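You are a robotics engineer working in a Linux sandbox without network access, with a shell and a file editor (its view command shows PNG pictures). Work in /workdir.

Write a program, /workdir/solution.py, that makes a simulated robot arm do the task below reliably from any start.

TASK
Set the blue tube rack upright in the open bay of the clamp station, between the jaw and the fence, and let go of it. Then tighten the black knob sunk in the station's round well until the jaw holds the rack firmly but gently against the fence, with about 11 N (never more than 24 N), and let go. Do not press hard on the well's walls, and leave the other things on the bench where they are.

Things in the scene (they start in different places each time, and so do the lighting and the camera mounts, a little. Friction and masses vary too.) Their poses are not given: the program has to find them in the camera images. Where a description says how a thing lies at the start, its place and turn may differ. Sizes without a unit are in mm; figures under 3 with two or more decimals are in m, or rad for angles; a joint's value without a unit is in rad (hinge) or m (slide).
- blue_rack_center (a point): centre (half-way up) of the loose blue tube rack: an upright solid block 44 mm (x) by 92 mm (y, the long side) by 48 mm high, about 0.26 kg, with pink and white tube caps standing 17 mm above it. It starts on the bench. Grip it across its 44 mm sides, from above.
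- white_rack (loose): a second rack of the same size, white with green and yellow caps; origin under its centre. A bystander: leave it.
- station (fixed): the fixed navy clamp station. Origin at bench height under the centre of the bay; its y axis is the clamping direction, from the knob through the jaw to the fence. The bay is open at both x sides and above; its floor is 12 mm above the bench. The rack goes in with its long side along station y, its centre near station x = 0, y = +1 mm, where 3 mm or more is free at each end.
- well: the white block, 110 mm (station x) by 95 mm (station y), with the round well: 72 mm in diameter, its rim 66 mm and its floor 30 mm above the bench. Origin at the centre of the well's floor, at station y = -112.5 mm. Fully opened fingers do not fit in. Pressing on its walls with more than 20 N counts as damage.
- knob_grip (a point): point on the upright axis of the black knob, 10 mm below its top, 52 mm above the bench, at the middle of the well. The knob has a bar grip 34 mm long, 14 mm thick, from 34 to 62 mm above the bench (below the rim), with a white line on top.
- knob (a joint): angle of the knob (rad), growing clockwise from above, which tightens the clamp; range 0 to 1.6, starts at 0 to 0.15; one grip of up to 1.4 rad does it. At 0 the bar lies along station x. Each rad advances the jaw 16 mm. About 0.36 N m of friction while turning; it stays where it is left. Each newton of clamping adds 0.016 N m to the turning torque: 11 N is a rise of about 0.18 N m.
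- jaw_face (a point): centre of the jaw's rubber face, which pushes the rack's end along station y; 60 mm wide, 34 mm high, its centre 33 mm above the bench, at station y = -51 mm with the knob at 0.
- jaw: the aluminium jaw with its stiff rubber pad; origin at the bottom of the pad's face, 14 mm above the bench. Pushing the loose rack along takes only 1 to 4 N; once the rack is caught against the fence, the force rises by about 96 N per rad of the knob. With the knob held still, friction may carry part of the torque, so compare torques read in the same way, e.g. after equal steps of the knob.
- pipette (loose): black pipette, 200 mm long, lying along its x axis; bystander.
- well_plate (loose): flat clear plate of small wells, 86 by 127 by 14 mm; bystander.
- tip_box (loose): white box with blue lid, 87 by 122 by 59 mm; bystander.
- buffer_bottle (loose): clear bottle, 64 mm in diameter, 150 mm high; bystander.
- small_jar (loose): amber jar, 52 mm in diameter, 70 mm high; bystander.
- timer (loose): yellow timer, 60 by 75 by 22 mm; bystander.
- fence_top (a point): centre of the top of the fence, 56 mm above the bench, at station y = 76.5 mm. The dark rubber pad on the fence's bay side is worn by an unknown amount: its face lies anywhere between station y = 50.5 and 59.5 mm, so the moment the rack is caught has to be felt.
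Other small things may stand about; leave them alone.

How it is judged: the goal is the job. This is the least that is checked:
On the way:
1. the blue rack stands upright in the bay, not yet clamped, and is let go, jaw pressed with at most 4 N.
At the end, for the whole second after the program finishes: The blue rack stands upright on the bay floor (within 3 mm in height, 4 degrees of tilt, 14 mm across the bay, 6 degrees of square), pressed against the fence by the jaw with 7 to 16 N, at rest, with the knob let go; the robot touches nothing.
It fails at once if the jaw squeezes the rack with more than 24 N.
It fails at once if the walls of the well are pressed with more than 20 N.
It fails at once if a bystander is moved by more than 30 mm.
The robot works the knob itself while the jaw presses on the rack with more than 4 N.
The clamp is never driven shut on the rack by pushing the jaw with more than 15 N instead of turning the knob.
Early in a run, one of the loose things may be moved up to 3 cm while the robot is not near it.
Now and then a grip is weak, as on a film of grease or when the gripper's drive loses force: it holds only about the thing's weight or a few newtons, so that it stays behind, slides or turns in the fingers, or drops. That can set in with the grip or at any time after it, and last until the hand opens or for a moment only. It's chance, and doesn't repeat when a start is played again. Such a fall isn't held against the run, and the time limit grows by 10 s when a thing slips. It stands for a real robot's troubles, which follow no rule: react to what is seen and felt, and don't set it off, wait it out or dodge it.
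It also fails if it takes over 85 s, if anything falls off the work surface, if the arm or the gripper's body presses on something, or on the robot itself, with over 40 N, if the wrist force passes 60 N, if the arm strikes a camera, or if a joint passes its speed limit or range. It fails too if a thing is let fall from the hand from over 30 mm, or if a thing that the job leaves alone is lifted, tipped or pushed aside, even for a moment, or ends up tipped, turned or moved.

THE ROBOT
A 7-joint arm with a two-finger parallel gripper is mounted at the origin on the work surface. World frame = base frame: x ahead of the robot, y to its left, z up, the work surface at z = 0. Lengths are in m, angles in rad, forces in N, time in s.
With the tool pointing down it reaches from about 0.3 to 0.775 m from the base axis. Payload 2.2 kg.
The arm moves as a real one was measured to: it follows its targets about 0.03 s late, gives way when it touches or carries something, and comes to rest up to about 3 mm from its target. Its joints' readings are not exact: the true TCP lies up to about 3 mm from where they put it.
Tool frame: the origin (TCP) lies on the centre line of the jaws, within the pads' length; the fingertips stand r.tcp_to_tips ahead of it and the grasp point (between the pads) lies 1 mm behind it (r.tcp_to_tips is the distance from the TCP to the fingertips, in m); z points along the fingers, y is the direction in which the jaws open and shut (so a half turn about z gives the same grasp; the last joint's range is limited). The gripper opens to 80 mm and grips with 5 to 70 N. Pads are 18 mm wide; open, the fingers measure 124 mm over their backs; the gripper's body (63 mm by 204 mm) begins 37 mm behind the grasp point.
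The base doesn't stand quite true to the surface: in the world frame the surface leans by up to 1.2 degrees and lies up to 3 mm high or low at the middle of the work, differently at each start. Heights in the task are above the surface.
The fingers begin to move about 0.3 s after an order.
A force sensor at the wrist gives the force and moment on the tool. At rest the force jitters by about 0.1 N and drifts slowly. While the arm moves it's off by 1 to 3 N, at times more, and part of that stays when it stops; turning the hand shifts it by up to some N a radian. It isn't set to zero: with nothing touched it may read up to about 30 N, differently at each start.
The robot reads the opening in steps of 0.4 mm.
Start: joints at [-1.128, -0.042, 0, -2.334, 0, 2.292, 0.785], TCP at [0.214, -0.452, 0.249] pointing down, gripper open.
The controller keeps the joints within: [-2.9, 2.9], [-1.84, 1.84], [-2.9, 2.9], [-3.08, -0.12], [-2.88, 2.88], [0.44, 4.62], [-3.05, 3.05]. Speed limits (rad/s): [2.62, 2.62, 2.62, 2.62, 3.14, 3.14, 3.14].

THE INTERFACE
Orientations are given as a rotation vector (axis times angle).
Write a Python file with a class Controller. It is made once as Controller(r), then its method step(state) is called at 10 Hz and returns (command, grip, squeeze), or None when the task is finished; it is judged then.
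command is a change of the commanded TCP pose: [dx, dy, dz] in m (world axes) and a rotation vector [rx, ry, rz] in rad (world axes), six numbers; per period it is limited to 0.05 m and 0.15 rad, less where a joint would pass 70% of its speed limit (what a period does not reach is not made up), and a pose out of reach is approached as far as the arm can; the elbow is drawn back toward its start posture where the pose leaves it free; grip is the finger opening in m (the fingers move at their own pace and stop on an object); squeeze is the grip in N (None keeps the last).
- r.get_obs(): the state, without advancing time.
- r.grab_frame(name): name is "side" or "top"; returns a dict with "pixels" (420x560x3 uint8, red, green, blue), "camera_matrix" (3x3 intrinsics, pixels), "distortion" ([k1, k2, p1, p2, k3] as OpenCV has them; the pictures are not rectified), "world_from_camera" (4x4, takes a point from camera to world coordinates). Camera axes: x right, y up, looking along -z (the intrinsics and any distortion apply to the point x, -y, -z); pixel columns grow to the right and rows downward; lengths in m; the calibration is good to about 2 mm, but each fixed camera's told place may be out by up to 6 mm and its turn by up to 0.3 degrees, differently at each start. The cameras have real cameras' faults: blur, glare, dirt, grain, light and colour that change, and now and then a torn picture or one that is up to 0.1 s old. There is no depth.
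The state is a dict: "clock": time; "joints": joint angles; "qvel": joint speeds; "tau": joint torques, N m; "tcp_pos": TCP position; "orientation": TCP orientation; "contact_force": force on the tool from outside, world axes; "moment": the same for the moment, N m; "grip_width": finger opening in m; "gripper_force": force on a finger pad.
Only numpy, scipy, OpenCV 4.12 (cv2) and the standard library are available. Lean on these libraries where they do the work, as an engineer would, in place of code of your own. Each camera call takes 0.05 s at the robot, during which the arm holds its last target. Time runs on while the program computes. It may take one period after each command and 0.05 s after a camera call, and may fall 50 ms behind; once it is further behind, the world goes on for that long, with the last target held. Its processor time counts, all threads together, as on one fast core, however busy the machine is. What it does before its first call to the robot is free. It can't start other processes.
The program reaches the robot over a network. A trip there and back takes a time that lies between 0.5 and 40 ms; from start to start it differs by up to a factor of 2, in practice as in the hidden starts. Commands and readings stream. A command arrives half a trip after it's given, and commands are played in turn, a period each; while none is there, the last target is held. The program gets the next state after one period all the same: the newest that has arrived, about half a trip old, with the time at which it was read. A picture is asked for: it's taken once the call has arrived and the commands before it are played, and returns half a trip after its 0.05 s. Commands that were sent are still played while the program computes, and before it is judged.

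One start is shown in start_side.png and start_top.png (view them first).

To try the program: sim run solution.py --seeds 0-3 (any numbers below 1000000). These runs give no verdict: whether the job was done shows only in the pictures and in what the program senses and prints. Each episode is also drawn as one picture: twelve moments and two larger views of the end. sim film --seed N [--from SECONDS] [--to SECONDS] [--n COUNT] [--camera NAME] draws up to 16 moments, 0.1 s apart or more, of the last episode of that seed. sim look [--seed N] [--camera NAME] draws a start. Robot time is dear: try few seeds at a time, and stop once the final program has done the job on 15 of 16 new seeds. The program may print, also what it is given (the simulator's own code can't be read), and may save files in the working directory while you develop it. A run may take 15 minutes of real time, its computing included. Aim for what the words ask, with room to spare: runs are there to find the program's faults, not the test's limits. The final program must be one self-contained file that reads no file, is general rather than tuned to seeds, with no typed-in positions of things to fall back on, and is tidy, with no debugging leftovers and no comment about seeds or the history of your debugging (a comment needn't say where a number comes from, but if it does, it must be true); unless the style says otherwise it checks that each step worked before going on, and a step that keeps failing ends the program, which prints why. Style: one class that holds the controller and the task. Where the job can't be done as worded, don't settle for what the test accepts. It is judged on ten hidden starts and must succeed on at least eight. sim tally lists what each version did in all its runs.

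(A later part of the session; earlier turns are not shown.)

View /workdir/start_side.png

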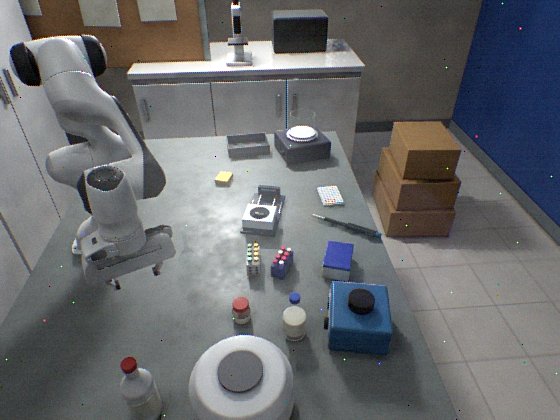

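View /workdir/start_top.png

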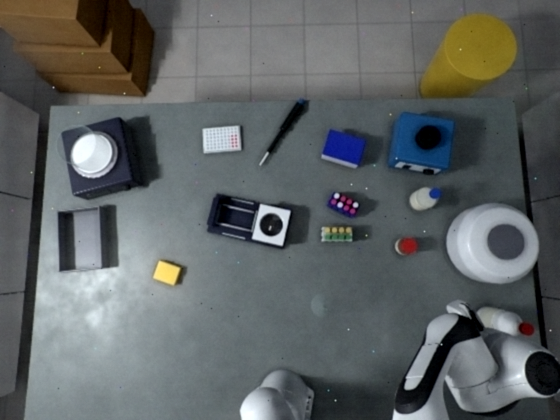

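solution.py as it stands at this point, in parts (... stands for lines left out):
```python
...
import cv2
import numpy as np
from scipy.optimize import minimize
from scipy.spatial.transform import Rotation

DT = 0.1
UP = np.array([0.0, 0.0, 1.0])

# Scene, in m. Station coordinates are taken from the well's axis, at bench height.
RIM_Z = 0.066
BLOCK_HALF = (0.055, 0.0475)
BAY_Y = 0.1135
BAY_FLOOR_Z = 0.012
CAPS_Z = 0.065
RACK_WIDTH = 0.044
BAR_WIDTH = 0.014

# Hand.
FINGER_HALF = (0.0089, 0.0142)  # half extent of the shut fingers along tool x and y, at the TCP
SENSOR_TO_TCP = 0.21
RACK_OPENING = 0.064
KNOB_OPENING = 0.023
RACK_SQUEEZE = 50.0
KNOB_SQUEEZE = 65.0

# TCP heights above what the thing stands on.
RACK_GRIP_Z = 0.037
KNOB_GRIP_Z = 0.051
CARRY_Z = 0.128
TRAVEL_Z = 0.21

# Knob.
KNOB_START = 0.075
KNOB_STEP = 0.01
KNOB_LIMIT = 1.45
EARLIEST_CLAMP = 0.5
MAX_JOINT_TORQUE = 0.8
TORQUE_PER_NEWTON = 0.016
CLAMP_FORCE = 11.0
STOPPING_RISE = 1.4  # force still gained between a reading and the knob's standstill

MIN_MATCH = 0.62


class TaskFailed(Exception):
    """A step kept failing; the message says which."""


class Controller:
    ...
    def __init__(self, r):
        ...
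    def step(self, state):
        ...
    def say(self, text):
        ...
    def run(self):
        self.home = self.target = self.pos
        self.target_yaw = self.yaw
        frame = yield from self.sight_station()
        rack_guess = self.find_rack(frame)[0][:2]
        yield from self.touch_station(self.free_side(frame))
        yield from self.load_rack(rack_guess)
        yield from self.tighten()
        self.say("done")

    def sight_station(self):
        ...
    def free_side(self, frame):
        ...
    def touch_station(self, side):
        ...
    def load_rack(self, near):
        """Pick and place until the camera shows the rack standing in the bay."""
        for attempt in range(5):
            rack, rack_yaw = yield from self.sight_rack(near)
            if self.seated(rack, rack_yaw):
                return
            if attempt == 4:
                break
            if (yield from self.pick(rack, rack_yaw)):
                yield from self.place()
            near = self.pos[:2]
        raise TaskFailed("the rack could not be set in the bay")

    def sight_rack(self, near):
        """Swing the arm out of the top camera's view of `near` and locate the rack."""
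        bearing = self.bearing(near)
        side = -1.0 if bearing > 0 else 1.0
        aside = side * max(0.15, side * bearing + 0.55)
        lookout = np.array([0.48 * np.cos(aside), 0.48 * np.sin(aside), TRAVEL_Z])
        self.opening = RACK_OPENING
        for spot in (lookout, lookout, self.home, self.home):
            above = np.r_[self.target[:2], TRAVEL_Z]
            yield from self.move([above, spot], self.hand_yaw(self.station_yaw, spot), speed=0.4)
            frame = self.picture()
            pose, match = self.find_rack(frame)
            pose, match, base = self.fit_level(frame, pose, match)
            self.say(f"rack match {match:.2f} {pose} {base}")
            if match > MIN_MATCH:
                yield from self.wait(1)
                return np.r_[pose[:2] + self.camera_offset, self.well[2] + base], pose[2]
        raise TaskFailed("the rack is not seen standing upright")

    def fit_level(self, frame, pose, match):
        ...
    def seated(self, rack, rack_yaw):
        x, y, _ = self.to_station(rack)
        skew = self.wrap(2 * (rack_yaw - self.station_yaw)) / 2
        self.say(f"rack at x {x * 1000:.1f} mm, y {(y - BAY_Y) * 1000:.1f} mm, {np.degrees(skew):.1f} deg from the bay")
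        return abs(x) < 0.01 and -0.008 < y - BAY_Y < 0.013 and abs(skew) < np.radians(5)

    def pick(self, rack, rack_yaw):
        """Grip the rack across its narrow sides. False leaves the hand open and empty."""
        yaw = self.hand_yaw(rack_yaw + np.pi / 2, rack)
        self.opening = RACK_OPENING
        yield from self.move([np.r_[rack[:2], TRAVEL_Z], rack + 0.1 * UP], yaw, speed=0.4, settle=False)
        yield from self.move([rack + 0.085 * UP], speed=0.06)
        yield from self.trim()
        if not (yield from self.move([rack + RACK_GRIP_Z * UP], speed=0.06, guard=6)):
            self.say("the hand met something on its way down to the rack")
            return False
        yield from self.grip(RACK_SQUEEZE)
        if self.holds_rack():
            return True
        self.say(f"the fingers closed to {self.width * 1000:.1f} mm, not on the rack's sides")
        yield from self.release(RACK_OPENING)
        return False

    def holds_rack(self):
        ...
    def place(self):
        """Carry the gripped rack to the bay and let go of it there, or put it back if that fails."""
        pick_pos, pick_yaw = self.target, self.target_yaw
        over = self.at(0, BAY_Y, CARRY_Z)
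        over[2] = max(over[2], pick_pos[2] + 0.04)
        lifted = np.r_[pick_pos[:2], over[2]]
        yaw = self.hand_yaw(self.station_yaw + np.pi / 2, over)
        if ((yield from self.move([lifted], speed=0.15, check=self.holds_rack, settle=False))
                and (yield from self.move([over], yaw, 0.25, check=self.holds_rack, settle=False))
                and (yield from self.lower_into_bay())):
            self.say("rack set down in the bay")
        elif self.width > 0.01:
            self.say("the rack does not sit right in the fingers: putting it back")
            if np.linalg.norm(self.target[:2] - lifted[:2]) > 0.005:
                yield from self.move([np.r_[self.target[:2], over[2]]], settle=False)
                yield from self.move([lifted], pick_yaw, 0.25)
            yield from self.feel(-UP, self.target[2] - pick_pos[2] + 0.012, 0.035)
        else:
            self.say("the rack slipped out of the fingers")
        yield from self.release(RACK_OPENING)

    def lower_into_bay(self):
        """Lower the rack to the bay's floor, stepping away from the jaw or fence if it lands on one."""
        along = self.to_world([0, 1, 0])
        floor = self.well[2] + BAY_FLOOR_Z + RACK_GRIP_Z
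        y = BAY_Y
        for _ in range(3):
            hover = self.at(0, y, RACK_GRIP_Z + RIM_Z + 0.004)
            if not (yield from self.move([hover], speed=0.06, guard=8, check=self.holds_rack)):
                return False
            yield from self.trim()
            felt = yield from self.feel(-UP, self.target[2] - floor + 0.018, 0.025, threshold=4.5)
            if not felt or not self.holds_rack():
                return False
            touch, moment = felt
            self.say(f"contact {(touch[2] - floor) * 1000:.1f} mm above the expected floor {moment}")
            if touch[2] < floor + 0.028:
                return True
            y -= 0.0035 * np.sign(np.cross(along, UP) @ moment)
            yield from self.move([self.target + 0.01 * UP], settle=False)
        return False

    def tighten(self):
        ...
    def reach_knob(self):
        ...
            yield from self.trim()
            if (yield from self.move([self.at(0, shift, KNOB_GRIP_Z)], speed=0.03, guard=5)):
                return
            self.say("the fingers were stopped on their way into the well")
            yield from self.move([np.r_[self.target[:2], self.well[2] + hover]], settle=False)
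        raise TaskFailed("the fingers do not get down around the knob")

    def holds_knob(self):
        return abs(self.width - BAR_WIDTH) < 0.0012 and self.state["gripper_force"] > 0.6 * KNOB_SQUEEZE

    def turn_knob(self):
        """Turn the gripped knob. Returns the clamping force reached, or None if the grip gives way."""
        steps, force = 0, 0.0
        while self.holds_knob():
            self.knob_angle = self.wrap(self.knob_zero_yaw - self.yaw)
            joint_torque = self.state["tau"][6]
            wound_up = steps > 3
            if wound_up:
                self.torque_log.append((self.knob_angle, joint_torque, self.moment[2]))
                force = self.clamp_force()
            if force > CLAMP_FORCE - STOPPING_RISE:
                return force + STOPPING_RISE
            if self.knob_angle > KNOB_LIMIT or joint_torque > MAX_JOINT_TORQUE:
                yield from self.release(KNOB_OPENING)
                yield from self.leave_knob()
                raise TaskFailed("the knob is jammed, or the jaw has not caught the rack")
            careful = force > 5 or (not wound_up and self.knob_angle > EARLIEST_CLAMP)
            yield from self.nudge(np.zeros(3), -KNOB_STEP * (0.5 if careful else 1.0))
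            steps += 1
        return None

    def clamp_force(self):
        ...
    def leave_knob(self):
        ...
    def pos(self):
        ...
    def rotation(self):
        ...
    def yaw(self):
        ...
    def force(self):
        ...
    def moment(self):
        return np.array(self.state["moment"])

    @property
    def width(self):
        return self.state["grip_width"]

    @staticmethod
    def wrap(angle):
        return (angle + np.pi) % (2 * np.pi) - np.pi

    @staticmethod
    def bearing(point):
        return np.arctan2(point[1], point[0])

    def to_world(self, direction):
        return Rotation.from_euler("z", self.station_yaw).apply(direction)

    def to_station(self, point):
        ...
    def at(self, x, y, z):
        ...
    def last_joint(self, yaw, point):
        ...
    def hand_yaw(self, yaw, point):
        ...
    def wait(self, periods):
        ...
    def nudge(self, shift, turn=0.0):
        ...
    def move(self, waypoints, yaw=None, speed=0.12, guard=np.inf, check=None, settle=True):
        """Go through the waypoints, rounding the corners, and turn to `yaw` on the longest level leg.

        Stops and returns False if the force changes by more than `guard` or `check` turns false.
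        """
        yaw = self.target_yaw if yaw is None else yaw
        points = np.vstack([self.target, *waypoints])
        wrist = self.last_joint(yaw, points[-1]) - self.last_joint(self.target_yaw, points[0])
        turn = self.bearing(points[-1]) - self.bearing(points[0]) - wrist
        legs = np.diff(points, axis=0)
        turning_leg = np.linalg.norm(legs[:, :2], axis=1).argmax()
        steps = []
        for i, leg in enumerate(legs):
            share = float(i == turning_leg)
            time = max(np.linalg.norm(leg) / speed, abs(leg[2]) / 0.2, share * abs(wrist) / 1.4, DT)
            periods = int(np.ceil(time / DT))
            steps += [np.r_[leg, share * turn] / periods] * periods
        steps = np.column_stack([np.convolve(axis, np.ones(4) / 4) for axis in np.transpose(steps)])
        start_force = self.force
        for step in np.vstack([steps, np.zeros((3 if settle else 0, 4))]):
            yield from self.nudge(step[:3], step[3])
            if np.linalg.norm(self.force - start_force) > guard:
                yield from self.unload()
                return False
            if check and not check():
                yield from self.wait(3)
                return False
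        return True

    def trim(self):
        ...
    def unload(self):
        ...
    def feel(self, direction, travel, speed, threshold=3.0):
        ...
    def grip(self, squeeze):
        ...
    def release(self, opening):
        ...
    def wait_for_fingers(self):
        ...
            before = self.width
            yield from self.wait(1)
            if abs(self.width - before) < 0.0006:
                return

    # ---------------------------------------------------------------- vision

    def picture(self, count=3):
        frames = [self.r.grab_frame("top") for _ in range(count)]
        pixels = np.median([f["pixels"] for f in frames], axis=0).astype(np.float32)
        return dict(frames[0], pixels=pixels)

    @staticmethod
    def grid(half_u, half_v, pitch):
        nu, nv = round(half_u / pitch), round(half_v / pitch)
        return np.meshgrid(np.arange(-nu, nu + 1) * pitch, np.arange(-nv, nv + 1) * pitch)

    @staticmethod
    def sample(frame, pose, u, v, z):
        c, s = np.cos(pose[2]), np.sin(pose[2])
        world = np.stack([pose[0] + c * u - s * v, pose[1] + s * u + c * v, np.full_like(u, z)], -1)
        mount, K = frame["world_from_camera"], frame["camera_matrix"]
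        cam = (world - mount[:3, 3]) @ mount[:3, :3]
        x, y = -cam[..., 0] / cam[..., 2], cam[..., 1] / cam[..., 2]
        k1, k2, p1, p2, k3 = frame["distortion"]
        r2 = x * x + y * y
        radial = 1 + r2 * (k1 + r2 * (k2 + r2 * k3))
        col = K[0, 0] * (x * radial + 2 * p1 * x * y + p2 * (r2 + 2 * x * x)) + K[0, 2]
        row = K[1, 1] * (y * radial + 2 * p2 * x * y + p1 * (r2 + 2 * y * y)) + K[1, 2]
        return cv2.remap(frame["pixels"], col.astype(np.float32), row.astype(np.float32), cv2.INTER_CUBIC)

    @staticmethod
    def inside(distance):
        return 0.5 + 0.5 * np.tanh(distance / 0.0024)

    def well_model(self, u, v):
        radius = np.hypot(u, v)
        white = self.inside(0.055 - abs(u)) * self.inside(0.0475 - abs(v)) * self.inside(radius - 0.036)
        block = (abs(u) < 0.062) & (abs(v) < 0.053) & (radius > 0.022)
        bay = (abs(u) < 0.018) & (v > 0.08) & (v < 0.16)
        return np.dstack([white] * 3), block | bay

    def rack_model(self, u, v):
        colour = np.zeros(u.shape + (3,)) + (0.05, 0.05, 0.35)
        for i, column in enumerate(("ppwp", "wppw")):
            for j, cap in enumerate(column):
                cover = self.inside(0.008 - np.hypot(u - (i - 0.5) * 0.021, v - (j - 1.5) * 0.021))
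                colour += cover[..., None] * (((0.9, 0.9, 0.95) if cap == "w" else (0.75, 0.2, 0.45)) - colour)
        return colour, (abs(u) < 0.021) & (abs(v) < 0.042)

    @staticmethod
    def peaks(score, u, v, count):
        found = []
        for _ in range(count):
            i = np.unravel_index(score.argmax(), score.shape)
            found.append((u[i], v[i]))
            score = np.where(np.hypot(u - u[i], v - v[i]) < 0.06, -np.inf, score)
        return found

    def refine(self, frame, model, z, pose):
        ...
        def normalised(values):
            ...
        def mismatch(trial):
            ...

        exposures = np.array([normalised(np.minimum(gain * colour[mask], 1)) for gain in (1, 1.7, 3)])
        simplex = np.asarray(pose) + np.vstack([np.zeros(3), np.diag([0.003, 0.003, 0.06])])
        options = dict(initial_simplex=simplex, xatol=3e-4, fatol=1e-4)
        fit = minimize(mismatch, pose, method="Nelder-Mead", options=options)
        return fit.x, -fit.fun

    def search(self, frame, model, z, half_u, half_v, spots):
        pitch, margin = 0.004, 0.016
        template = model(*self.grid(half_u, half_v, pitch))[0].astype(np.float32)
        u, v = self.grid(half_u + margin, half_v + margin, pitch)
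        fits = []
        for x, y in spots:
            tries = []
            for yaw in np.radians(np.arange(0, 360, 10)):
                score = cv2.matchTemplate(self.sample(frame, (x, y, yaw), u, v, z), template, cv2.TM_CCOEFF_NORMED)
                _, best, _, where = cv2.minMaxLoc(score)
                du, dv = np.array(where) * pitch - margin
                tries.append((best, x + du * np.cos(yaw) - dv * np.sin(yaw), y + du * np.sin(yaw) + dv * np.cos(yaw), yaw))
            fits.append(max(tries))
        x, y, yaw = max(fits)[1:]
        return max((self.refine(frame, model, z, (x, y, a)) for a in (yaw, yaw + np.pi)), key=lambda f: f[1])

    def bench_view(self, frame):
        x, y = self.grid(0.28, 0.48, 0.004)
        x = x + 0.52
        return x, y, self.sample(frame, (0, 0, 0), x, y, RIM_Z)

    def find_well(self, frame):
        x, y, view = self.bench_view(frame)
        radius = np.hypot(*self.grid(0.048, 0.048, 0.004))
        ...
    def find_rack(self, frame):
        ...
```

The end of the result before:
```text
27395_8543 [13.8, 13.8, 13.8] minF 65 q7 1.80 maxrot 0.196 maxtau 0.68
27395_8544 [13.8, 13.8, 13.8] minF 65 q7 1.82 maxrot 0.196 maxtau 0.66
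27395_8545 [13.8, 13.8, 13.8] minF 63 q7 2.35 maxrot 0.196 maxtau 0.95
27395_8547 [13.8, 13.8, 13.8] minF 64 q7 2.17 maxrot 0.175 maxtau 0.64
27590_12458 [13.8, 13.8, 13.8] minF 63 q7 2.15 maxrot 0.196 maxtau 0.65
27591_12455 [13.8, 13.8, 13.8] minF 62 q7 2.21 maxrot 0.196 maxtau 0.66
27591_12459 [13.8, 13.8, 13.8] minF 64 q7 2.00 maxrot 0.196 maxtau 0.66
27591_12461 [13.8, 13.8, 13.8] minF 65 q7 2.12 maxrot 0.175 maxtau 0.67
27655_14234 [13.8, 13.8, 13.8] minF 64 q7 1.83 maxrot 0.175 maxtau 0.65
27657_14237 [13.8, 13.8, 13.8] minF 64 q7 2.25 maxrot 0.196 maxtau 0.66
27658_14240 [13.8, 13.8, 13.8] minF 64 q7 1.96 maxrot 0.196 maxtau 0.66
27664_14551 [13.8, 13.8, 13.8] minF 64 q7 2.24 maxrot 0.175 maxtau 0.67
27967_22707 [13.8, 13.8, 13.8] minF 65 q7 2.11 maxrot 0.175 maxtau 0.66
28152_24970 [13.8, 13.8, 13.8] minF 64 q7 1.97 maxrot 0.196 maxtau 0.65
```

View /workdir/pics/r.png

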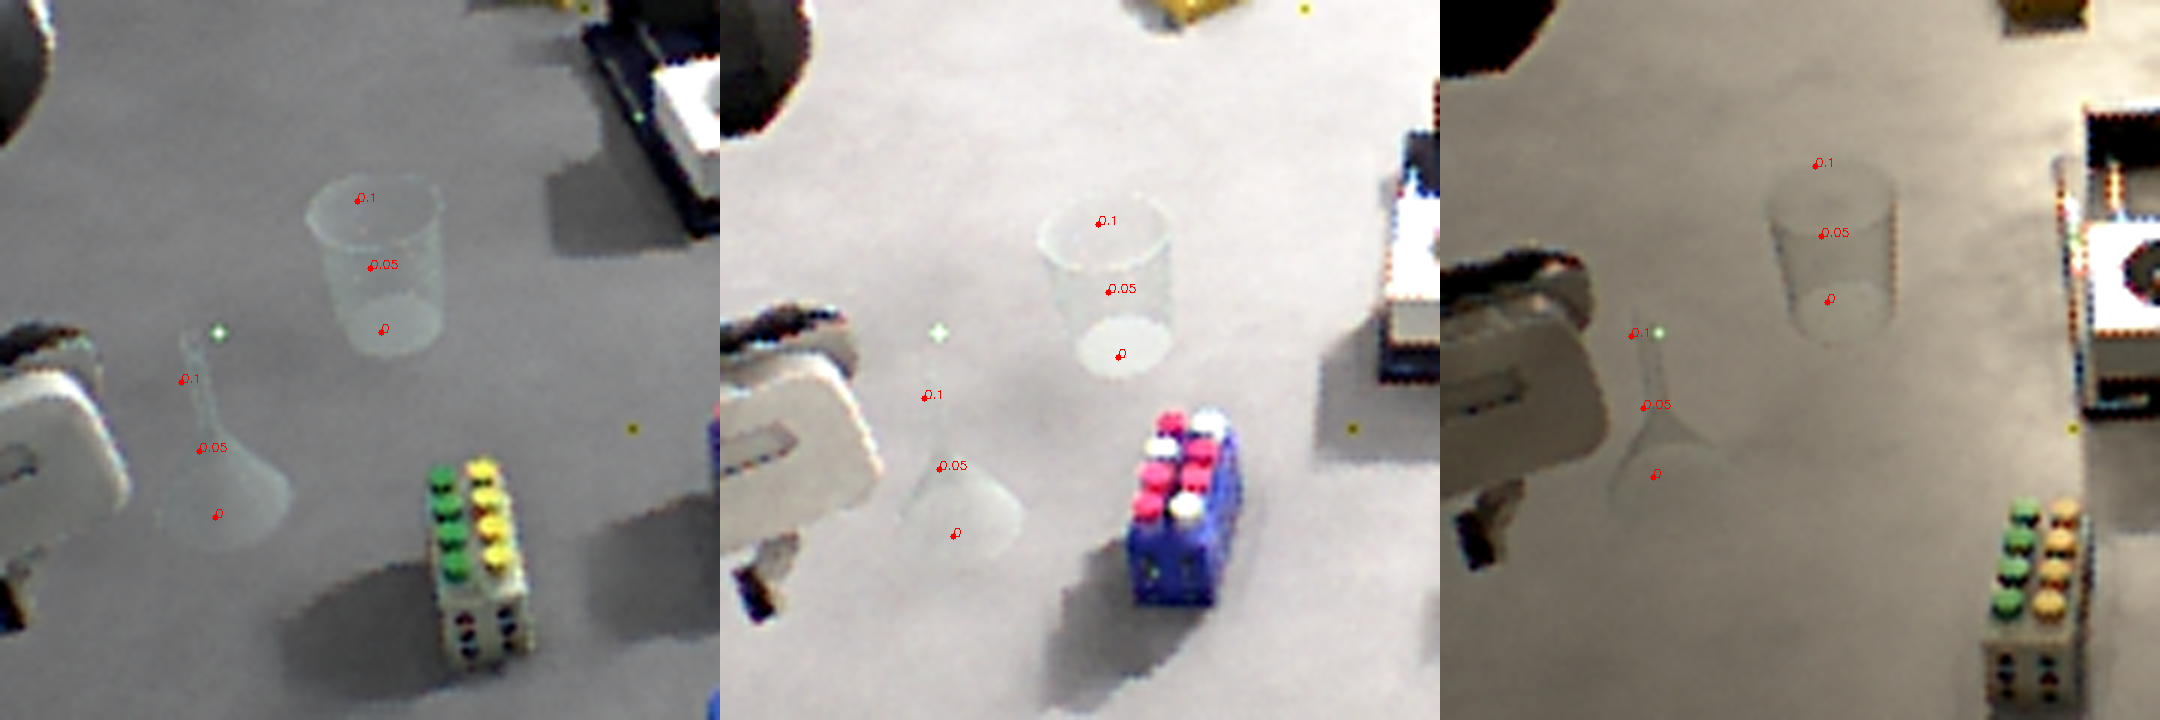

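```bash
cd /workdir; python3 - <<'E'
s=open('solution.py').read()
def rep(a,b):
    global s
    assert a in s,a
    s=s.replace(a,b)
rep('''            time = max(np.linalg.norm(leg) / speed, abs(leg[2]) / 0.2, share * abs(wrist) / 1.4, DT)
''','''            turning_time = share * max(abs(turn), abs(wrist)) / TURN_SPEED
            time = max(np.linalg.norm(leg) / speed, abs(leg[2]) / VERTICAL_SPEED, turning_time, DT)
''')
rep("KNOB_SQUEEZE = 65.0\n","KNOB_SQUEEZE = 65.0\nTURN_SPEED = 1.35\nVERTICAL_SPEED = 0.2\n")
rep("CARRY_Z = 0.128","CARRY_Z = 0.14")
rep("KNOB_START = 0.075\n","KNOB_START = 0.06\nKNOB_ENGAGED = 0.18  # from here on the fingers drive the knob, wherever it started\n")
rep("wound_up = steps > 3","wound_up = steps > 3 and self.knob_angle > KNOB_ENGAGED")
rep('''    def holds_knob(self):
        return abs(self.width - BAR_WIDTH) < 0.0012 and self.state["gripper_force"] > 0.6 * KNOB_SQUEEZE
''','''    def holds_knob(self):
        slack = 0.0012 if self.knob_angle > KNOB_ENGAGED else 0.003
        return abs(self.width - BAR_WIDTH) < slack and self.state["gripper_force"] > 0.6 * KNOB_SQUEEZE
''')
rep('''        if self.holds_rack():
            return True
        self.say(f"the fingers closed to {self.width * 1000:.1f} mm, not on the rack's sides")
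''','''        if self.holds_rack() and self.state["gripper_force"] > 0.6 * RACK_SQUEEZE:
            return True
        self.say(f"no firm grip on the rack's sides (fingers at {self.width * 1000:.1f} mm)")
''')
a=s.index('''            self.say("rack set down in the bay")''');b=s.index("    def lower_into_bay")
s=s[:a]+'''            self.say("rack set down in the bay")
        else:
            yield from self.wait(2)
            if self.width < 0.01:
                self.say("the rack slipped out of the fingers")
            else:
                self.say("the rack does not sit right in the fingers: putting it back")
                if np.linalg.norm(self.target[:2] - lifted[:2]) > 0.005:
                    yield from self.move([np.r_[self.target[:2], over[2]]], settle=False)
                    yield from self.move([lifted], pick_yaw, 0.25)
                yield from self.feel(-UP, self.target[2] - pick_pos[2] + 0.012, 0.035)
        yield from self.release(RACK_OPENING)

'''+s[b:]
rep('''            self.say(f"contact {(touch[2] - floor) * 1000:.1f} mm above the expected floor {moment}")
''','')
rep('''            y -= 0.0035 *''','''            self.say("the rack landed on the jaw or the fence: shifting it")
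            y -= 0.004 *''')
rep("            if touch[2] < floor + 0.028:","            if touch[2] < floor + 0.025:")
rep('''            self.say(f"rack match {match:.2f} {pose} {base}")
''','')
rep('''        self.say(f"rack at x {x * 1000:.1f} mm, y {(y - BAY_Y) * 1000:.1f} mm, {np.degrees(skew):.1f} deg from the bay")
        return abs(x) < 0.01 and -0.008 < y - BAY_Y < 0.013 and abs(skew) < np.radians(5)''','''        y -= BAY_Y
        self.say(f"rack seen at x {x * 1000:.0f} mm, y {y * 1000:.0f} mm, {np.degrees(skew):.1f} deg from its place")
        return abs(x) < 0.01 and -0.009 < y < 0.014 and abs(skew) < np.radians(4)''')
rep('''        for attempt in range(5):
            rack, rack_yaw = yield from self.sight_rack(near)
            if self.seated(rack, rack_yaw):
                return
            if attempt == 4:
                break
            if (yield from self.pick(rack, rack_yaw)):
                yield from self.place()
            near = self.pos[:2]
''','''        rack, rack_yaw = yield from self.sight_rack(near)
        for _ in range(4):
            if (yield from self.pick(rack, rack_yaw)):
                yield from self.place()
            rack, rack_yaw = yield from self.sight_rack(self.pos)
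            if self.seated(rack, rack_yaw):
                return
''')
rep('''        self.say("done")
''','')
rep('''        yield from self.tighten()
''','''        yield from self.tighten()
        self.say("done")
''')
# vision docstrings
rep('''    def picture(self, count=3):
''','''    def picture(self, count=3):
        """A top camera frame: the median of a few, against grain and torn pictures."""
''')
rep('''    def sample(frame, pose, u, v, z):
''','''    def sample(frame, pose, u, v, z):
        """The colours seen at points (u, v) of a level plane at height z, placed at pose (x, y, yaw)."""
''')
rep('''    def inside(distance):
''','''    def inside(distance):
        """A step from 0 to 1 at distance zero, as soft as an edge in the picture."""
''')
rep('''    def well_model(self, u, v):
''','''    def well_model(self, u, v):
        """Colours and mask of the white block with its dark well, and of the dark bay beyond it."""
''')
rep("self.inside(0.055 - abs(u)) * self.inside(0.0475 - abs(v)) * self.inside(radius - 0.036)","(self.inside(BLOCK_HALF[0] - abs(u)) * self.inside(BLOCK_HALF[1] - abs(v))\n                 * self.inside(radius - WELL_RADIUS))")
rep("BAY_Y = ","WELL_RADIUS = 0.036\nBAY_Y = ")
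a=s.index("    def rack_model");b=s.index("    @staticmethod\n    def peaks")
s=s[:a]+'''    def rack_model(self, u, v):
        """Colours and mask of the rack's two rows of caps, long side along v."""
        blue, pink, white = np.array([(0.05, 0.05, 0.35), (0.75, 0.2, 0.45), (0.9, 0.9, 0.95)])
        colour = np.tile(blue, u.shape + (1,))
        for i, row in enumerate(((pink, pink, white, pink), (white, pink, pink, white))):
            for j, cap in enumerate(row):
                distance = np.hypot(u - (i - 0.5) * CAP_PITCH, v - (j - 1.5) * CAP_PITCH)
                colour += self.inside(CAP_RADIUS - distance)[..., None] * (cap - colour)
        return colour, (abs(u) < CAP_PITCH) & (abs(v) < 2 * CAP_PITCH)

'''+s[b:]
rep("RACK_WIDTH =","CAP_PITCH = 0.021\nCAP_RADIUS = 0.008\nRACK_WIDTH =")
rep('''    def peaks(score, u, v, count):
''','''    def peaks(score, u, v, count):
        """The places of the highest scores that lie well apart."""
''')
a=s.index("    def search");b=s.index("    def bench_view")
s=s[:a]+'''    def search(self, frame, model, z, half_u, half_v, spots):
        """Match `model` in every direction around each spot and refine the best match, both ways round."""
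        pitch, margin = 0.004, 0.016
        template = model(*self.grid(half_u, half_v, pitch))[0].astype(np.float32)
        u, v = self.grid(half_u + margin, half_v + margin, pitch)
        fits = []
        for x, y in spots:
            for yaw in np.radians(np.arange(0, 360, 10)):
                patch = self.sample(frame, (x, y, yaw), u, v, z)
                _, score, _, where = cv2.minMaxLoc(cv2.matchTemplate(patch, template, cv2.TM_CCOEFF_NORMED))
                du, dv = np.array(where) * pitch - margin
                c, s = np.cos(yaw), np.sin(yaw)
                fits.append((score, x + c * du - s * dv, y + s * du + c * dv, yaw))
        _, x, y, yaw = max(fits)
        return max((self.refine(frame, model, z, (x, y, a)) for a in (yaw, yaw + np.pi)), key=lambda fit: fit[1])

'''+s[b:]
rep('''    def bench_view(self, frame):
''','''    def bench_view(self, frame):
        """World x, y and colours of the bench within the arm's reach, seen straight from above."""
''')
rep("MIN_MATCH = 0.62","MIN_MATCH = 0.62  # least correlation between a model and the picture")
rep("BAY_Y = 0.1135","BAY_Y = 0.1135  # where the rack's centre goes")
rep("SENSOR_TO_TCP = 0.21","SENSOR_TO_TCP = 0.21  # the wrist moment is read about a point this far above the TCP")
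open('solution.py','w').write(s)
E
sim tally; cat solution.py
```

```text
version 1, grab.py: 6 runs, on seeds 0-5; peak wrist force 0 N, highest fall 0 mm, largest shift of a thing to be left alone 0 mm
version 2, exp.py: 2 runs, on seeds 0,4; peak wrist force 10 N, highest fall 0 mm, largest shift of a thing to be left alone 0 mm
version 3, dev.py: 2 runs, on seeds 0-1; peak wrist force 10 N, highest fall 0 mm, largest shift of a thing to be left alone 0 mm
version 4, dev.py: 2 runs, on seeds 0-1; peak wrist force 7 N, highest fall 0 mm, largest shift of a thing to be left alone 0 mm
version 5, dev.py: 4 runs, on seeds 2-5; peak wrist force 9 N, highest fall 0 mm, largest shift of a thing to be left alone 4 mm
version 6, dev.py: 8 runs, on seeds 5-12; peak wrist force 7 N, highest fall 12 mm, largest shift of a thing to be left alone 4 mm
version 7, ia.py: 1 runs, on seeds 8; peak wrist force 5 N, highest fall 56 mm, largest shift of a thing to be left alone 0 mm
version 8, ib.py: 1 runs, on seeds 7; peak wrist force 7 N, highest fall 9 mm, largest shift of a thing to be left alone 0 mm
version 9, ic.py: 1 runs, on seeds 6; peak wrist force 7 N, highest fall 57 mm, largest shift of a thing to be left alone 0 mm
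version 10, id.py: 1 runs, on seeds 11; peak wrist force 5 N, highest fall 0 mm, largest shift of a thing to be left alone 0 mm
The program as it stands hasn't run.
"""Set the blue tube rack in the clamp station and tighten the knob to about 11 N.

The top camera finds the station and the rack. Three light touches on the well's block then
measure where the station is for the arm, which also corrects the camera's offset at the rack.
The clamping force is read from the rise of the wrist torque while the knob turns steadily.
"""
import cv2
import numpy as np
from scipy.optimize import minimize
from scipy.spatial.transform import Rotation

DT = 0.1
UP = np.array([0.0, 0.0, 1.0])

# Scene, in m. Station coordinates are taken from the well's axis, at bench height.
RIM_Z = 0.066
BLOCK_HALF = (0.055, 0.0475)
WELL_RADIUS = 0.036
BAY_Y = 0.1135  # where the rack's centre goes
BAY_FLOOR_Z = 0.012
CAPS_Z = 0.065
CAP_PITCH = 0.021
CAP_RADIUS = 0.008
RACK_WIDTH = 0.044
BAR_WIDTH = 0.014

# Hand.
FINGER_HALF = (0.0089, 0.0142)  # half extent of the shut fingers along tool x and y, at the TCP
SENSOR_TO_TCP = 0.21  # the wrist moment is read about a point this far above the TCP
RACK_OPENING = 0.064
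KNOB_OPENING = 0.023
RACK_SQUEEZE = 50.0
KNOB_SQUEEZE = 65.0
TURN_SPEED = 1.35
VERTICAL_SPEED = 0.2

# TCP heights above what the thing stands on.
RACK_GRIP_Z = 0.037
KNOB_GRIP_Z = 0.051
CARRY_Z = 0.14
TRAVEL_Z = 0.21

# Knob.
KNOB_START = 0.06
KNOB_ENGAGED = 0.18  # from here on the fingers drive the knob, wherever it started
KNOB_STEP = 0.01
KNOB_LIMIT = 1.45
EARLIEST_CLAMP = 0.5
MAX_JOINT_TORQUE = 0.8
TORQUE_PER_NEWTON = 0.016
CLAMP_FORCE = 11.0
STOPPING_RISE = 1.4  # force still gained between a reading and the knob's standstill

MIN_MATCH = 0.62  # least correlation between a model and the picture


class TaskFailed(Exception):
    """A step kept failing; the message says which."""


class Controller:
    """The task is written as a generator that yields one motion command per period."""

    def __init__(self, r):
        cv2.setNumThreads(1)
        self.r = r
        self.state = None
        self.opening = 0.0
        self.squeeze = 20.0
        self.well = None  # the well's axis at bench height, in the arm's coordinates
        self.station_yaw = 0.0
        self.camera_offset = np.zeros(2)  # from where the camera sees a thing to where the arm finds it
        self.home = None
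        self.target = None  # commanded TCP position
        self.target_yaw = 0.0
        self.knob_zero_yaw = 0.0  # the hand's yaw when square to the bar at knob angle 0
        self.knob_angle = KNOB_START
        self.torque_log = []  # (knob angle, last joint's torque, wrist moment) while the knob turns
        self.task = self.run()

    def step(self, state):
        self.state = state
        try:
            return next(self.task), self.opening, self.squeeze
        except TaskFailed as reason:
            self.say(f"giving up: {reason}")
        except StopIteration:
            pass
        return None

    def say(self, text):
        print(f"[{self.state['clock']:5.1f} s] {text}")

    # ---------------------------------------------------------------- the task

    def run(self):
        self.home = self.target = self.pos
        self.target_yaw = self.yaw
        frame = yield from self.sight_station()
        rack_guess = self.find_rack(frame)[0][:2]
        yield from self.touch_station(self.free_side(frame))
        yield from self.load_rack(rack_guess)
        yield from self.tighten()
        self.say("done")

    def sight_station(self):
        for _ in range(4):
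            frame = self.picture()
            pose, match = self.find_well(frame)
            yield from self.wait(1)
            if match > MIN_MATCH:
                self.well, self.station_yaw = np.r_[pose[:2], 0.0], self.wrap(pose[2])
                return frame
        raise TaskFailed("the station is not seen")

    def free_side(self, frame):
        """The side of the well's block along station x (+1 or -1) with no coloured thing next to it."""
        u, v = self.grid(0.025, 0.035, 0.004)
        bench = np.median(frame["pixels"][::4, ::4], axis=(0, 1))
        colour = {}
        for side in (1, -1):
            centre = np.r_[self.at(side * 0.085, 0.03, 0)[:2], self.station_yaw]
            patch = self.sample(frame, centre, u, v, RIM_Z) / bench
            colour[side] = np.mean(np.ptp(patch, axis=2) > 0.5)
        return 1 if colour[1] < colour[-1] + 0.03 else -1

    def touch_station(self, side):
        """Correct the station's place by touching the top and two sides of the well's block."""
        seen = self.well.copy()
        tips = self.r.tcp_to_tips
        above = [self.at(side * 0.04, 0.034, z) for z in (TRAVEL_Z, RIM_Z + tips + 0.015)]
        yield from self.move(above, self.hand_yaw(self.station_yaw, self.well), speed=0.4)
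        felt = yield from self.feel(-UP, 0.033, 0.014)
        if not felt:
            raise TaskFailed("the top of the well's block is not felt")
        self.well[2] = felt[0][2] - tips - RIM_Z
        mirror, back = np.array([side, 1, 1]), np.zeros(3)
        for axis in (1, 0):
            reach = BLOCK_HALF[axis] + FINGER_HALF[axis]
            start = np.full(3, 0.03)
            start[axis], start[2] = reach + 0.014, RIM_Z
            start, normal = self.at(*start * mirror), self.to_world(np.eye(3)[axis] * mirror)
            clear = start[2] + 0.022
            yield from self.move([np.r_[(self.target + back)[:2], clear]], settle=False)
            yield from self.move([np.r_[start[:2], clear]], speed=0.2, settle=False)
            if not (yield from self.move([start], speed=0.06, guard=6)):
                raise TaskFailed("no room for the fingers beside the well's block")
            felt = yield from self.feel(-normal, 0.034, 0.014)
            if not felt:
                raise TaskFailed("a side of the well's block is not felt")
            self.well += ((felt[0] - self.well) @ normal - reach) * normal
            back = 0.006 * normal
        yield from self.move([self.target + back + 0.025 * UP], settle=False)
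        self.camera_offset = (self.well - seen)[:2]
        self.say(f"station touched, {np.round((self.well - seen) * 1000, 1)} mm from where it was seen")

    def load_rack(self, near):
        """Pick and place until the camera shows the rack standing in the bay."""
        rack, rack_yaw = yield from self.sight_rack(near)
        for _ in range(4):
            if (yield from self.pick(rack, rack_yaw)):
                yield from self.place()
            rack, rack_yaw = yield from self.sight_rack(self.pos)
            if self.seated(rack, rack_yaw):
                return
        raise TaskFailed("the rack could not be set in the bay")

    def sight_rack(self, near):
        """Swing the arm out of the top camera's view of `near` and locate the rack."""
        bearing = self.bearing(near)
        side = -1.0 if bearing > 0 else 1.0
        aside = side * max(0.15, side * bearing + 0.55)
        lookout = np.array([0.48 * np.cos(aside), 0.48 * np.sin(aside), TRAVEL_Z])
        self.opening = RACK_OPENING
        for spot in (lookout, lookout, self.home, self.home):
            above = np.r_[self.target[:2], TRAVEL_Z]
            yield from self.move([above, spot], self.hand_yaw(self.station_yaw, spot), speed=0.4)
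            frame = self.picture()
            pose, match = self.find_rack(frame)
            pose, match, base = self.fit_level(frame, pose, match)
            if match > MIN_MATCH:
                yield from self.wait(1)
                return np.r_[pose[:2] + self.camera_offset, self.well[2] + base], pose[2]
        raise TaskFailed("the rack is not seen standing upright")

    def fit_level(self, frame, pose, match):
        """Refit the rack's pose if it stands on the station, where its caps are higher."""
        for base, half_x, y_range in ((RIM_Z, 0.055, (-0.048, 0.048)), (BAY_FLOOR_Z, 0.062, (0.048, 0.19))):
            eye = frame["world_from_camera"][:3, 3]
            raised = pose[:2] + (eye[:2] - pose[:2]) * base / (eye[2] - CAPS_Z)
            x, y, _ = self.to_station(np.r_[raised + self.camera_offset, 0.0])
            if abs(x) < half_x and y_range[0] < y < y_range[1]:
                return *self.refine(frame, self.rack_model, CAPS_Z + base, np.r_[raised, pose[2]]), base
        return pose, match, 0.0

    def seated(self, rack, rack_yaw):
        x, y, _ = self.to_station(rack)
        skew = self.wrap(2 * (rack_yaw - self.station_yaw)) / 2
        y -= BAY_Y
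        self.say(f"rack seen at x {x * 1000:.0f} mm, y {y * 1000:.0f} mm, {np.degrees(skew):.1f} deg from its place")
        return abs(x) < 0.01 and -0.009 < y < 0.014 and abs(skew) < np.radians(4)

    def pick(self, rack, rack_yaw):
        """Grip the rack across its narrow sides. False leaves the hand open and empty."""
        yaw = self.hand_yaw(rack_yaw + np.pi / 2, rack)
        self.opening = RACK_OPENING
        yield from self.move([np.r_[rack[:2], TRAVEL_Z], rack + 0.1 * UP], yaw, speed=0.4, settle=False)
        yield from self.move([rack + 0.085 * UP], speed=0.06)
        yield from self.trim()
        if not (yield from self.move([rack + RACK_GRIP_Z * UP], speed=0.06, guard=6)):
            self.say("the hand met something on its way down to the rack")
            return False
        yield from self.grip(RACK_SQUEEZE)
        if self.holds_rack() and self.state["gripper_force"] > 0.6 * RACK_SQUEEZE:
            return True
        self.say(f"no firm grip on the rack's sides (fingers at {self.width * 1000:.1f} mm)")
        yield from self.release(RACK_OPENING)
        return False

    def holds_rack(self):
        return abs(self.width - RACK_WIDTH) < 0.003

    def place(self):
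        """Carry the gripped rack to the bay and let go of it there, or put it back if that fails."""
        pick_pos, pick_yaw = self.target, self.target_yaw
        over = self.at(0, BAY_Y, CARRY_Z)
        over[2] = max(over[2], pick_pos[2] + 0.04)
        lifted = np.r_[pick_pos[:2], over[2]]
        yaw = self.hand_yaw(self.station_yaw + np.pi / 2, over)
        if ((yield from self.move([lifted], speed=0.15, check=self.holds_rack, settle=False))
                and (yield from self.move([over], yaw, 0.25, check=self.holds_rack, settle=False))
                and (yield from self.lower_into_bay())):
            self.say("rack set down in the bay")
        else:
            yield from self.wait(2)
            if self.width < 0.01:
                self.say("the rack slipped out of the fingers")
            else:
                self.say("the rack does not sit right in the fingers: putting it back")
                if np.linalg.norm(self.target[:2] - lifted[:2]) > 0.005:
                    yield from self.move([np.r_[self.target[:2], over[2]]], settle=False)
                    yield from self.move([lifted], pick_yaw, 0.25)
                yield from self.feel(-UP, self.target[2] - pick_pos[2] + 0.012, 0.035)
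        yield from self.release(RACK_OPENING)

    def lower_into_bay(self):
        """Lower the rack to the bay's floor, stepping away from the jaw or fence if it lands on one."""
        along = self.to_world([0, 1, 0])
        floor = self.well[2] + BAY_FLOOR_Z + RACK_GRIP_Z
        y = BAY_Y
        for _ in range(3):
            hover = self.at(0, y, RACK_GRIP_Z + RIM_Z + 0.004)
            if not (yield from self.move([hover], speed=0.06, guard=8, check=self.holds_rack)):
                return False
            yield from self.trim()
            felt = yield from self.feel(-UP, self.target[2] - floor + 0.018, 0.025, threshold=4.5)
            if not felt or not self.holds_rack():
                return False
            touch, moment = felt
            if touch[2] < floor + 0.025:
                return True
            self.say("the rack landed on the jaw or the fence: shifting it")
            y -= 0.004 * np.sign(np.cross(along, UP) @ moment)
            yield from self.move([self.target + 0.01 * UP], settle=False)
        return False

    def tighten(self):
        """Turn the knob until the torque has risen by the clamping force, gripping anew if it slips."""
        self.knob_zero_yaw = self.hand_yaw(self.station_yaw - KNOB_LIMIT / 2, self.well) + KNOB_LIMIT / 2
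        yield from self.reach_knob()
        for _ in range(4):
            yield from self.grip(KNOB_SQUEEZE)
            clamp_force = yield from self.turn_knob()
            yield from self.release(KNOB_OPENING)
            if clamp_force is not None:
                break
            self.say("the grip on the knob is weak: gripping again")
            yield from self.move([self.target], self.knob_zero_yaw - self.knob_angle, settle=False)
        yield from self.leave_knob()
        if clamp_force is None:
            raise TaskFailed("the grip on the knob keeps failing")
        self.say(f"clamped with {clamp_force:.1f} N at a knob angle of {self.knob_angle:.2f} rad")
        if self.knob_angle < EARLIEST_CLAMP:
            raise TaskFailed("the clamp closed too early: the rack cannot be standing square in it")

    def reach_knob(self):
        """Lower the part-opened fingers around the knob's bar, shifting a little if they are stopped."""
        self.opening = KNOB_OPENING
        hover = RIM_Z + 0.02
        above = [self.at(0, 0, TRAVEL_Z), self.at(0, 0, hover + 0.012)]
        yield from self.move(above, self.knob_zero_yaw - self.knob_angle, speed=0.4, settle=False)
        for shift in (0.0, 0.003, -0.003):
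            yield from self.move([self.at(0, shift, hover)], speed=0.06)
            yield from self.trim()
            if (yield from self.move([self.at(0, shift, KNOB_GRIP_Z)], speed=0.03, guard=5)):
                return
            self.say("the fingers were stopped on their way into the well")
            yield from self.move([np.r_[self.target[:2], self.well[2] + hover]], settle=False)
        raise TaskFailed("the fingers do not get down around the knob")

    def holds_knob(self):
        slack = 0.0012 if self.knob_angle > KNOB_ENGAGED else 0.003
        return abs(self.width - BAR_WIDTH) < slack and self.state["gripper_force"] > 0.6 * KNOB_SQUEEZE

    def turn_knob(self):
        """Turn the gripped knob. Returns the clamping force reached, or None if the grip gives way."""
        steps, force = 0, 0.0
        while self.holds_knob():
            self.knob_angle = self.wrap(self.knob_zero_yaw - self.yaw)
            joint_torque = self.state["tau"][6]
            wound_up = steps > 3 and self.knob_angle > KNOB_ENGAGED
            if wound_up:
                self.torque_log.append((self.knob_angle, joint_torque, self.moment[2]))
                force = self.clamp_force()
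            if force > CLAMP_FORCE - STOPPING_RISE:
                return force + STOPPING_RISE
            if self.knob_angle > KNOB_LIMIT or joint_torque > MAX_JOINT_TORQUE:
                yield from self.release(KNOB_OPENING)
                yield from self.leave_knob()
                raise TaskFailed("the knob is jammed, or the jaw has not caught the rack")
            careful = force > 5 or (not wound_up and self.knob_angle > EARLIEST_CLAMP)
            yield from self.nudge(np.zeros(3), -KNOB_STEP * (0.5 if careful else 1.0))
            steps += 1
        return None

    def clamp_force(self):
        """The jaw's force, from the rise of two torque readings taken while the knob turns.

        The last joint's torque is compared with the free run at the start. The wrist sensor's
        zero shifts as the hand turns, so it is compared with its own trend a little way back.
        """
        angle, joint, wrist = np.transpose(self.torque_log)
        earlier = (angle > angle[-1] - 0.6) & (angle < angle[-1] - 0.16)
        if earlier.sum() < 15:
            return 0.0
        trend = np.polyfit(angle[earlier], wrist[earlier], 1)
        by_wrist = np.median(wrist[-3:] - np.polyval(trend, angle[-3:])) / TORQUE_PER_NEWTON
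        by_joint = (np.median(joint[-3:]) - np.median(joint[:20])) / TORQUE_PER_NEWTON
        return max((by_wrist + by_joint) / 2, max(by_wrist, by_joint) - 3)

    def leave_knob(self):
        let_go = self.width > BAR_WIDTH + 0.004
        if not (let_go and (yield from self.move([self.target + 0.07 * UP], speed=0.08, guard=12))):
            raise TaskFailed("the hand does not come free of the knob")

    # ---------------------------------------------------------------- state and frames

    @property
    def pos(self):
        return np.array(self.state["tcp_pos"])

    @property
    def rotation(self):
        return Rotation.from_rotvec(self.state["orientation"])

    @property
    def yaw(self):
        x_axis = self.rotation.apply([1, 0, 0])
        return np.arctan2(x_axis[1], x_axis[0])

    @property
    def force(self):
        return np.array(self.state["contact_force"])

    @property
    def moment(self):
        return np.array(self.state["moment"])

    @property
    def width(self):
        return self.state["grip_width"]

    @staticmethod
    def wrap(angle):
        return (angle + np.pi) % (2 * np.pi) - np.pi

    @staticmethod
    def bearing(point):
        return np.arctan2(point[1], point[0])

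    def to_world(self, direction):
        return Rotation.from_euler("z", self.station_yaw).apply(direction)

    def to_station(self, point):
        return Rotation.from_euler("z", -self.station_yaw).apply(point - self.well)

    def at(self, x, y, z):
        return self.well + self.to_world([x, y, z])

    def last_joint(self, yaw, point):
        """About where the last joint stands with the hand pointing down over `point`."""
        return self.wrap(self.bearing(point) - yaw + np.pi / 4)

    def hand_yaw(self, yaw, point):
        """Of `yaw` and its half turn, the nearer one that keeps the last joint well within range."""
        options = [a for a in (yaw, yaw + np.pi) if abs(self.last_joint(a, point)) < 2.0]
        return min(options, key=lambda a: abs(self.last_joint(a, point) - self.state["joints"][6]))

    # ---------------------------------------------------------------- motion

    def wait(self, periods):
        for _ in range(periods):
            yield np.zeros(6)

    def nudge(self, shift, turn=0.0):
        """Change the commanded pose for one period."""
        self.target = self.target + shift
        self.target_yaw += turn
        yield np.r_[shift, turn * UP]

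    def move(self, waypoints, yaw=None, speed=0.12, guard=np.inf, check=None, settle=True):
        """Go through the waypoints, rounding the corners, and turn to `yaw` on the longest level leg.

        Stops and returns False if the force changes by more than `guard` or `check` turns false.
        """
        yaw = self.target_yaw if yaw is None else yaw
        points = np.vstack([self.target, *waypoints])
        wrist = self.last_joint(yaw, points[-1]) - self.last_joint(self.target_yaw, points[0])
        turn = self.bearing(points[-1]) - self.bearing(points[0]) - wrist
        legs = np.diff(points, axis=0)
        turning_leg = np.linalg.norm(legs[:, :2], axis=1).argmax()
        steps = []
        for i, leg in enumerate(legs):
            share = float(i == turning_leg)
            turning_time = share * max(abs(turn), abs(wrist)) / TURN_SPEED
            time = max(np.linalg.norm(leg) / speed, abs(leg[2]) / VERTICAL_SPEED, turning_time, DT)
            periods = int(np.ceil(time / DT))
            steps += [np.r_[leg, share * turn] / periods] * periods
        steps = np.column_stack([np.convolve(axis, np.ones(4) / 4) for axis in np.transpose(steps)])
        start_force = self.force
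        for step in np.vstack([steps, np.zeros((3 if settle else 0, 4))]):
            yield from self.nudge(step[:3], step[3])
            if np.linalg.norm(self.force - start_force) > guard:
                yield from self.unload()
                return False
            if check and not check():
                yield from self.wait(3)
                return False
        return True

    def trim(self):
        """Make up for what the arm, at rest in free air, has not reached."""
        shift = self.target - self.pos
        turn = (Rotation.from_euler("xz", [np.pi, self.target_yaw]) * self.rotation.inv()).as_rotvec()
        if np.linalg.norm(shift[:2]) > 0.001 or abs(shift[2]) > 0.002 or np.linalg.norm(turn) > 0.01:
            for _ in range(2):
                yield np.r_[shift, turn] / 2
            yield from self.wait(2)

    def unload(self):
        """Take the commanded position back to where the arm was stopped."""
        yield from self.nudge(self.pos - self.target)
        yield from self.wait(2)

    def feel(self, direction, travel, speed, threshold=3.0):
        """Creep along `direction` until something pushes back, then ease off.

        Returns the TCP position at the touch and the change of moment about the TCP, or None.
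        """
        start, forces, moments = self.pos, [self.force], [self.moment]
        while (self.target - start) @ direction < travel:
            yield from self.nudge(direction * speed * DT)
            force = self.force - np.median(forces[-12:], axis=0)
            if -force @ direction > threshold:
                moment = self.moment - np.median(moments[-12:], axis=0) + np.cross(SENSOR_TO_TCP * UP, force)
                touch = self.pos
                yield from self.unload()
                return touch, moment
            forces.append(self.force)
            moments.append(self.moment)
        return None

    def grip(self, squeeze):
        self.opening, self.squeeze = 0.0, squeeze
        yield from self.wait_for_fingers()

    def release(self, opening):
        self.opening = opening
        yield from self.wait_for_fingers()

    def wait_for_fingers(self):
        yield from self.wait(5)
        for _ in range(15):
            before = self.width
            yield from self.wait(1)
            if abs(self.width - before) < 0.0006:
                return

    # ---------------------------------------------------------------- vision

    def picture(self, count=3):
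        """A top camera frame: the median of a few, against grain and torn pictures."""
        frames = [self.r.grab_frame("top") for _ in range(count)]
        pixels = np.median([f["pixels"] for f in frames], axis=0).astype(np.float32)
        return dict(frames[0], pixels=pixels)

    @staticmethod
    def grid(half_u, half_v, pitch):
        nu, nv = round(half_u / pitch), round(half_v / pitch)
        return np.meshgrid(np.arange(-nu, nu + 1) * pitch, np.arange(-nv, nv + 1) * pitch)

    @staticmethod
    def sample(frame, pose, u, v, z):
        """The colours seen at points (u, v) of a level plane at height z, placed at pose (x, y, yaw)."""
        c, s = np.cos(pose[2]), np.sin(pose[2])
        world = np.stack([pose[0] + c * u - s * v, pose[1] + s * u + c * v, np.full_like(u, z)], -1)
        mount, K = frame["world_from_camera"], frame["camera_matrix"]
        cam = (world - mount[:3, 3]) @ mount[:3, :3]
        x, y = -cam[..., 0] / cam[..., 2], cam[..., 1] / cam[..., 2]
        k1, k2, p1, p2, k3 = frame["distortion"]
        r2 = x * x + y * y
        radial = 1 + r2 * (k1 + r2 * (k2 + r2 * k3))
        col = K[0, 0] * (x * radial + 2 * p1 * x * y + p2 * (r2 + 2 * x * x)) + K[0, 2]
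        row = K[1, 1] * (y * radial + 2 * p2 * x * y + p1 * (r2 + 2 * y * y)) + K[1, 2]
        return cv2.remap(frame["pixels"], col.astype(np.float32), row.astype(np.float32), cv2.INTER_CUBIC)

    @staticmethod
    def inside(distance):
        """A step from 0 to 1 at distance zero, as soft as an edge in the picture."""
        return 0.5 + 0.5 * np.tanh(distance / 0.0024)

    def well_model(self, u, v):
        """Colours and mask of the white block with its dark well, and of the dark bay beyond it."""
        radius = np.hypot(u, v)
        white = (self.inside(BLOCK_HALF[0] - abs(u)) * self.inside(BLOCK_HALF[1] - abs(v))
                 * self.inside(radius - WELL_RADIUS))
        block = (abs(u) < 0.062) & (abs(v) < 0.053) & (radius > 0.022)
        bay = (abs(u) < 0.018) & (v > 0.08) & (v < 0.16)
        return np.dstack([white] * 3), block | bay

    def rack_model(self, u, v):
        """Colours and mask of the rack's two rows of caps, long side along v."""
        blue, pink, white = np.array([(0.05, 0.05, 0.35), (0.75, 0.2, 0.45), (0.9, 0.9, 0.95)])
        colour = np.tile(blue, u.shape + (1,))
        for i, row in enumerate(((pink, pink, white, pink), (white, pink, pink, white))):
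            for j, cap in enumerate(row):
                distance = np.hypot(u - (i - 0.5) * CAP_PITCH, v - (j - 1.5) * CAP_PITCH)
                colour += self.inside(CAP_RADIUS - distance)[..., None] * (cap - colour)
        return colour, (abs(u) < CAP_PITCH) & (abs(v) < 2 * CAP_PITCH)

    @staticmethod
    def peaks(score, u, v, count):
        """The places of the highest scores that lie well apart."""
        found = []
        for _ in range(count):
            i = np.unravel_index(score.argmax(), score.shape)
            found.append((u[i], v[i]))
            score = np.where(np.hypot(u - u[i], v - v[i]) < 0.06, -np.inf, score)
        return found

    def refine(self, frame, model, z, pose):
        """Best pose of `model` near `pose`, and its correlation with the picture, overexposed or not."""
        u, v = self.grid(0.065, 0.16, 0.002)
        colour, mask = model(u, v)
        u, v = u[mask][None], v[mask][None]

        def normalised(values):
            values = (values - values.mean(axis=0)).ravel()
            return values / (np.linalg.norm(values) + 1e-9)

        def mismatch(trial):
            return -np.max(exposures @ normalised(self.sample(frame, trial, u, v, z)[0]))

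        exposures = np.array([normalised(np.minimum(gain * colour[mask], 1)) for gain in (1, 1.7, 3)])
        simplex = np.asarray(pose) + np.vstack([np.zeros(3), np.diag([0.003, 0.003, 0.06])])
        options = dict(initial_simplex=simplex, xatol=3e-4, fatol=1e-4)
        fit = minimize(mismatch, pose, method="Nelder-Mead", options=options)
        return fit.x, -fit.fun

    def search(self, frame, model, z, half_u, half_v, spots):
        """Match `model` in every direction around each spot and refine the best match, both ways round."""
        pitch, margin = 0.004, 0.016
        template = model(*self.grid(half_u, half_v, pitch))[0].astype(np.float32)
        u, v = self.grid(half_u + margin, half_v + margin, pitch)
        fits = []
        for x, y in spots:
            for yaw in np.radians(np.arange(0, 360, 10)):
                patch = self.sample(frame, (x, y, yaw), u, v, z)
                _, score, _, where = cv2.minMaxLoc(cv2.matchTemplate(patch, template, cv2.TM_CCOEFF_NORMED))
                du, dv = np.array(where) * pitch - margin
                c, s = np.cos(yaw), np.sin(yaw)
                fits.append((score, x + c * du - s * dv, y + s * du + c * dv, yaw))
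        _, x, y, yaw = max(fits)
        return max((self.refine(frame, model, z, (x, y, a)) for a in (yaw, yaw + np.pi)), key=lambda fit: fit[1])

    def bench_view(self, frame):
        """World x, y and colours of the bench within the arm's reach, seen straight from above."""
        x, y = self.grid(0.28, 0.48, 0.004)
        x = x + 0.52
        return x, y, self.sample(frame, (0, 0, 0), x, y, RIM_Z)

    def find_well(self, frame):
        x, y, view = self.bench_view(frame)
        radius = np.hypot(*self.grid(0.048, 0.048, 0.004))
        ring, hole = (radius > 0.038) & (radius < 0.046), radius < 0.032
        score = cv2.filter2D(view.min(2), -1, ring / ring.sum() - hole / hole.sum())
        return self.search(frame, self.well_model, RIM_Z, 0.06, 0.052, self.peaks(score, x, y, 3))

    def find_rack(self, frame):
        x, y, view = self.bench_view(frame)
        pink = np.minimum(view[..., 0], view[..., 2]) - view[..., 1]
        score = cv2.GaussianBlur(np.maximum(pink, 0), (0, 0), 5)
        return self.search(frame, self.rack_model, CAPS_Z, 0.02, 0.04, self.peaks(score, x, y, 3))
```

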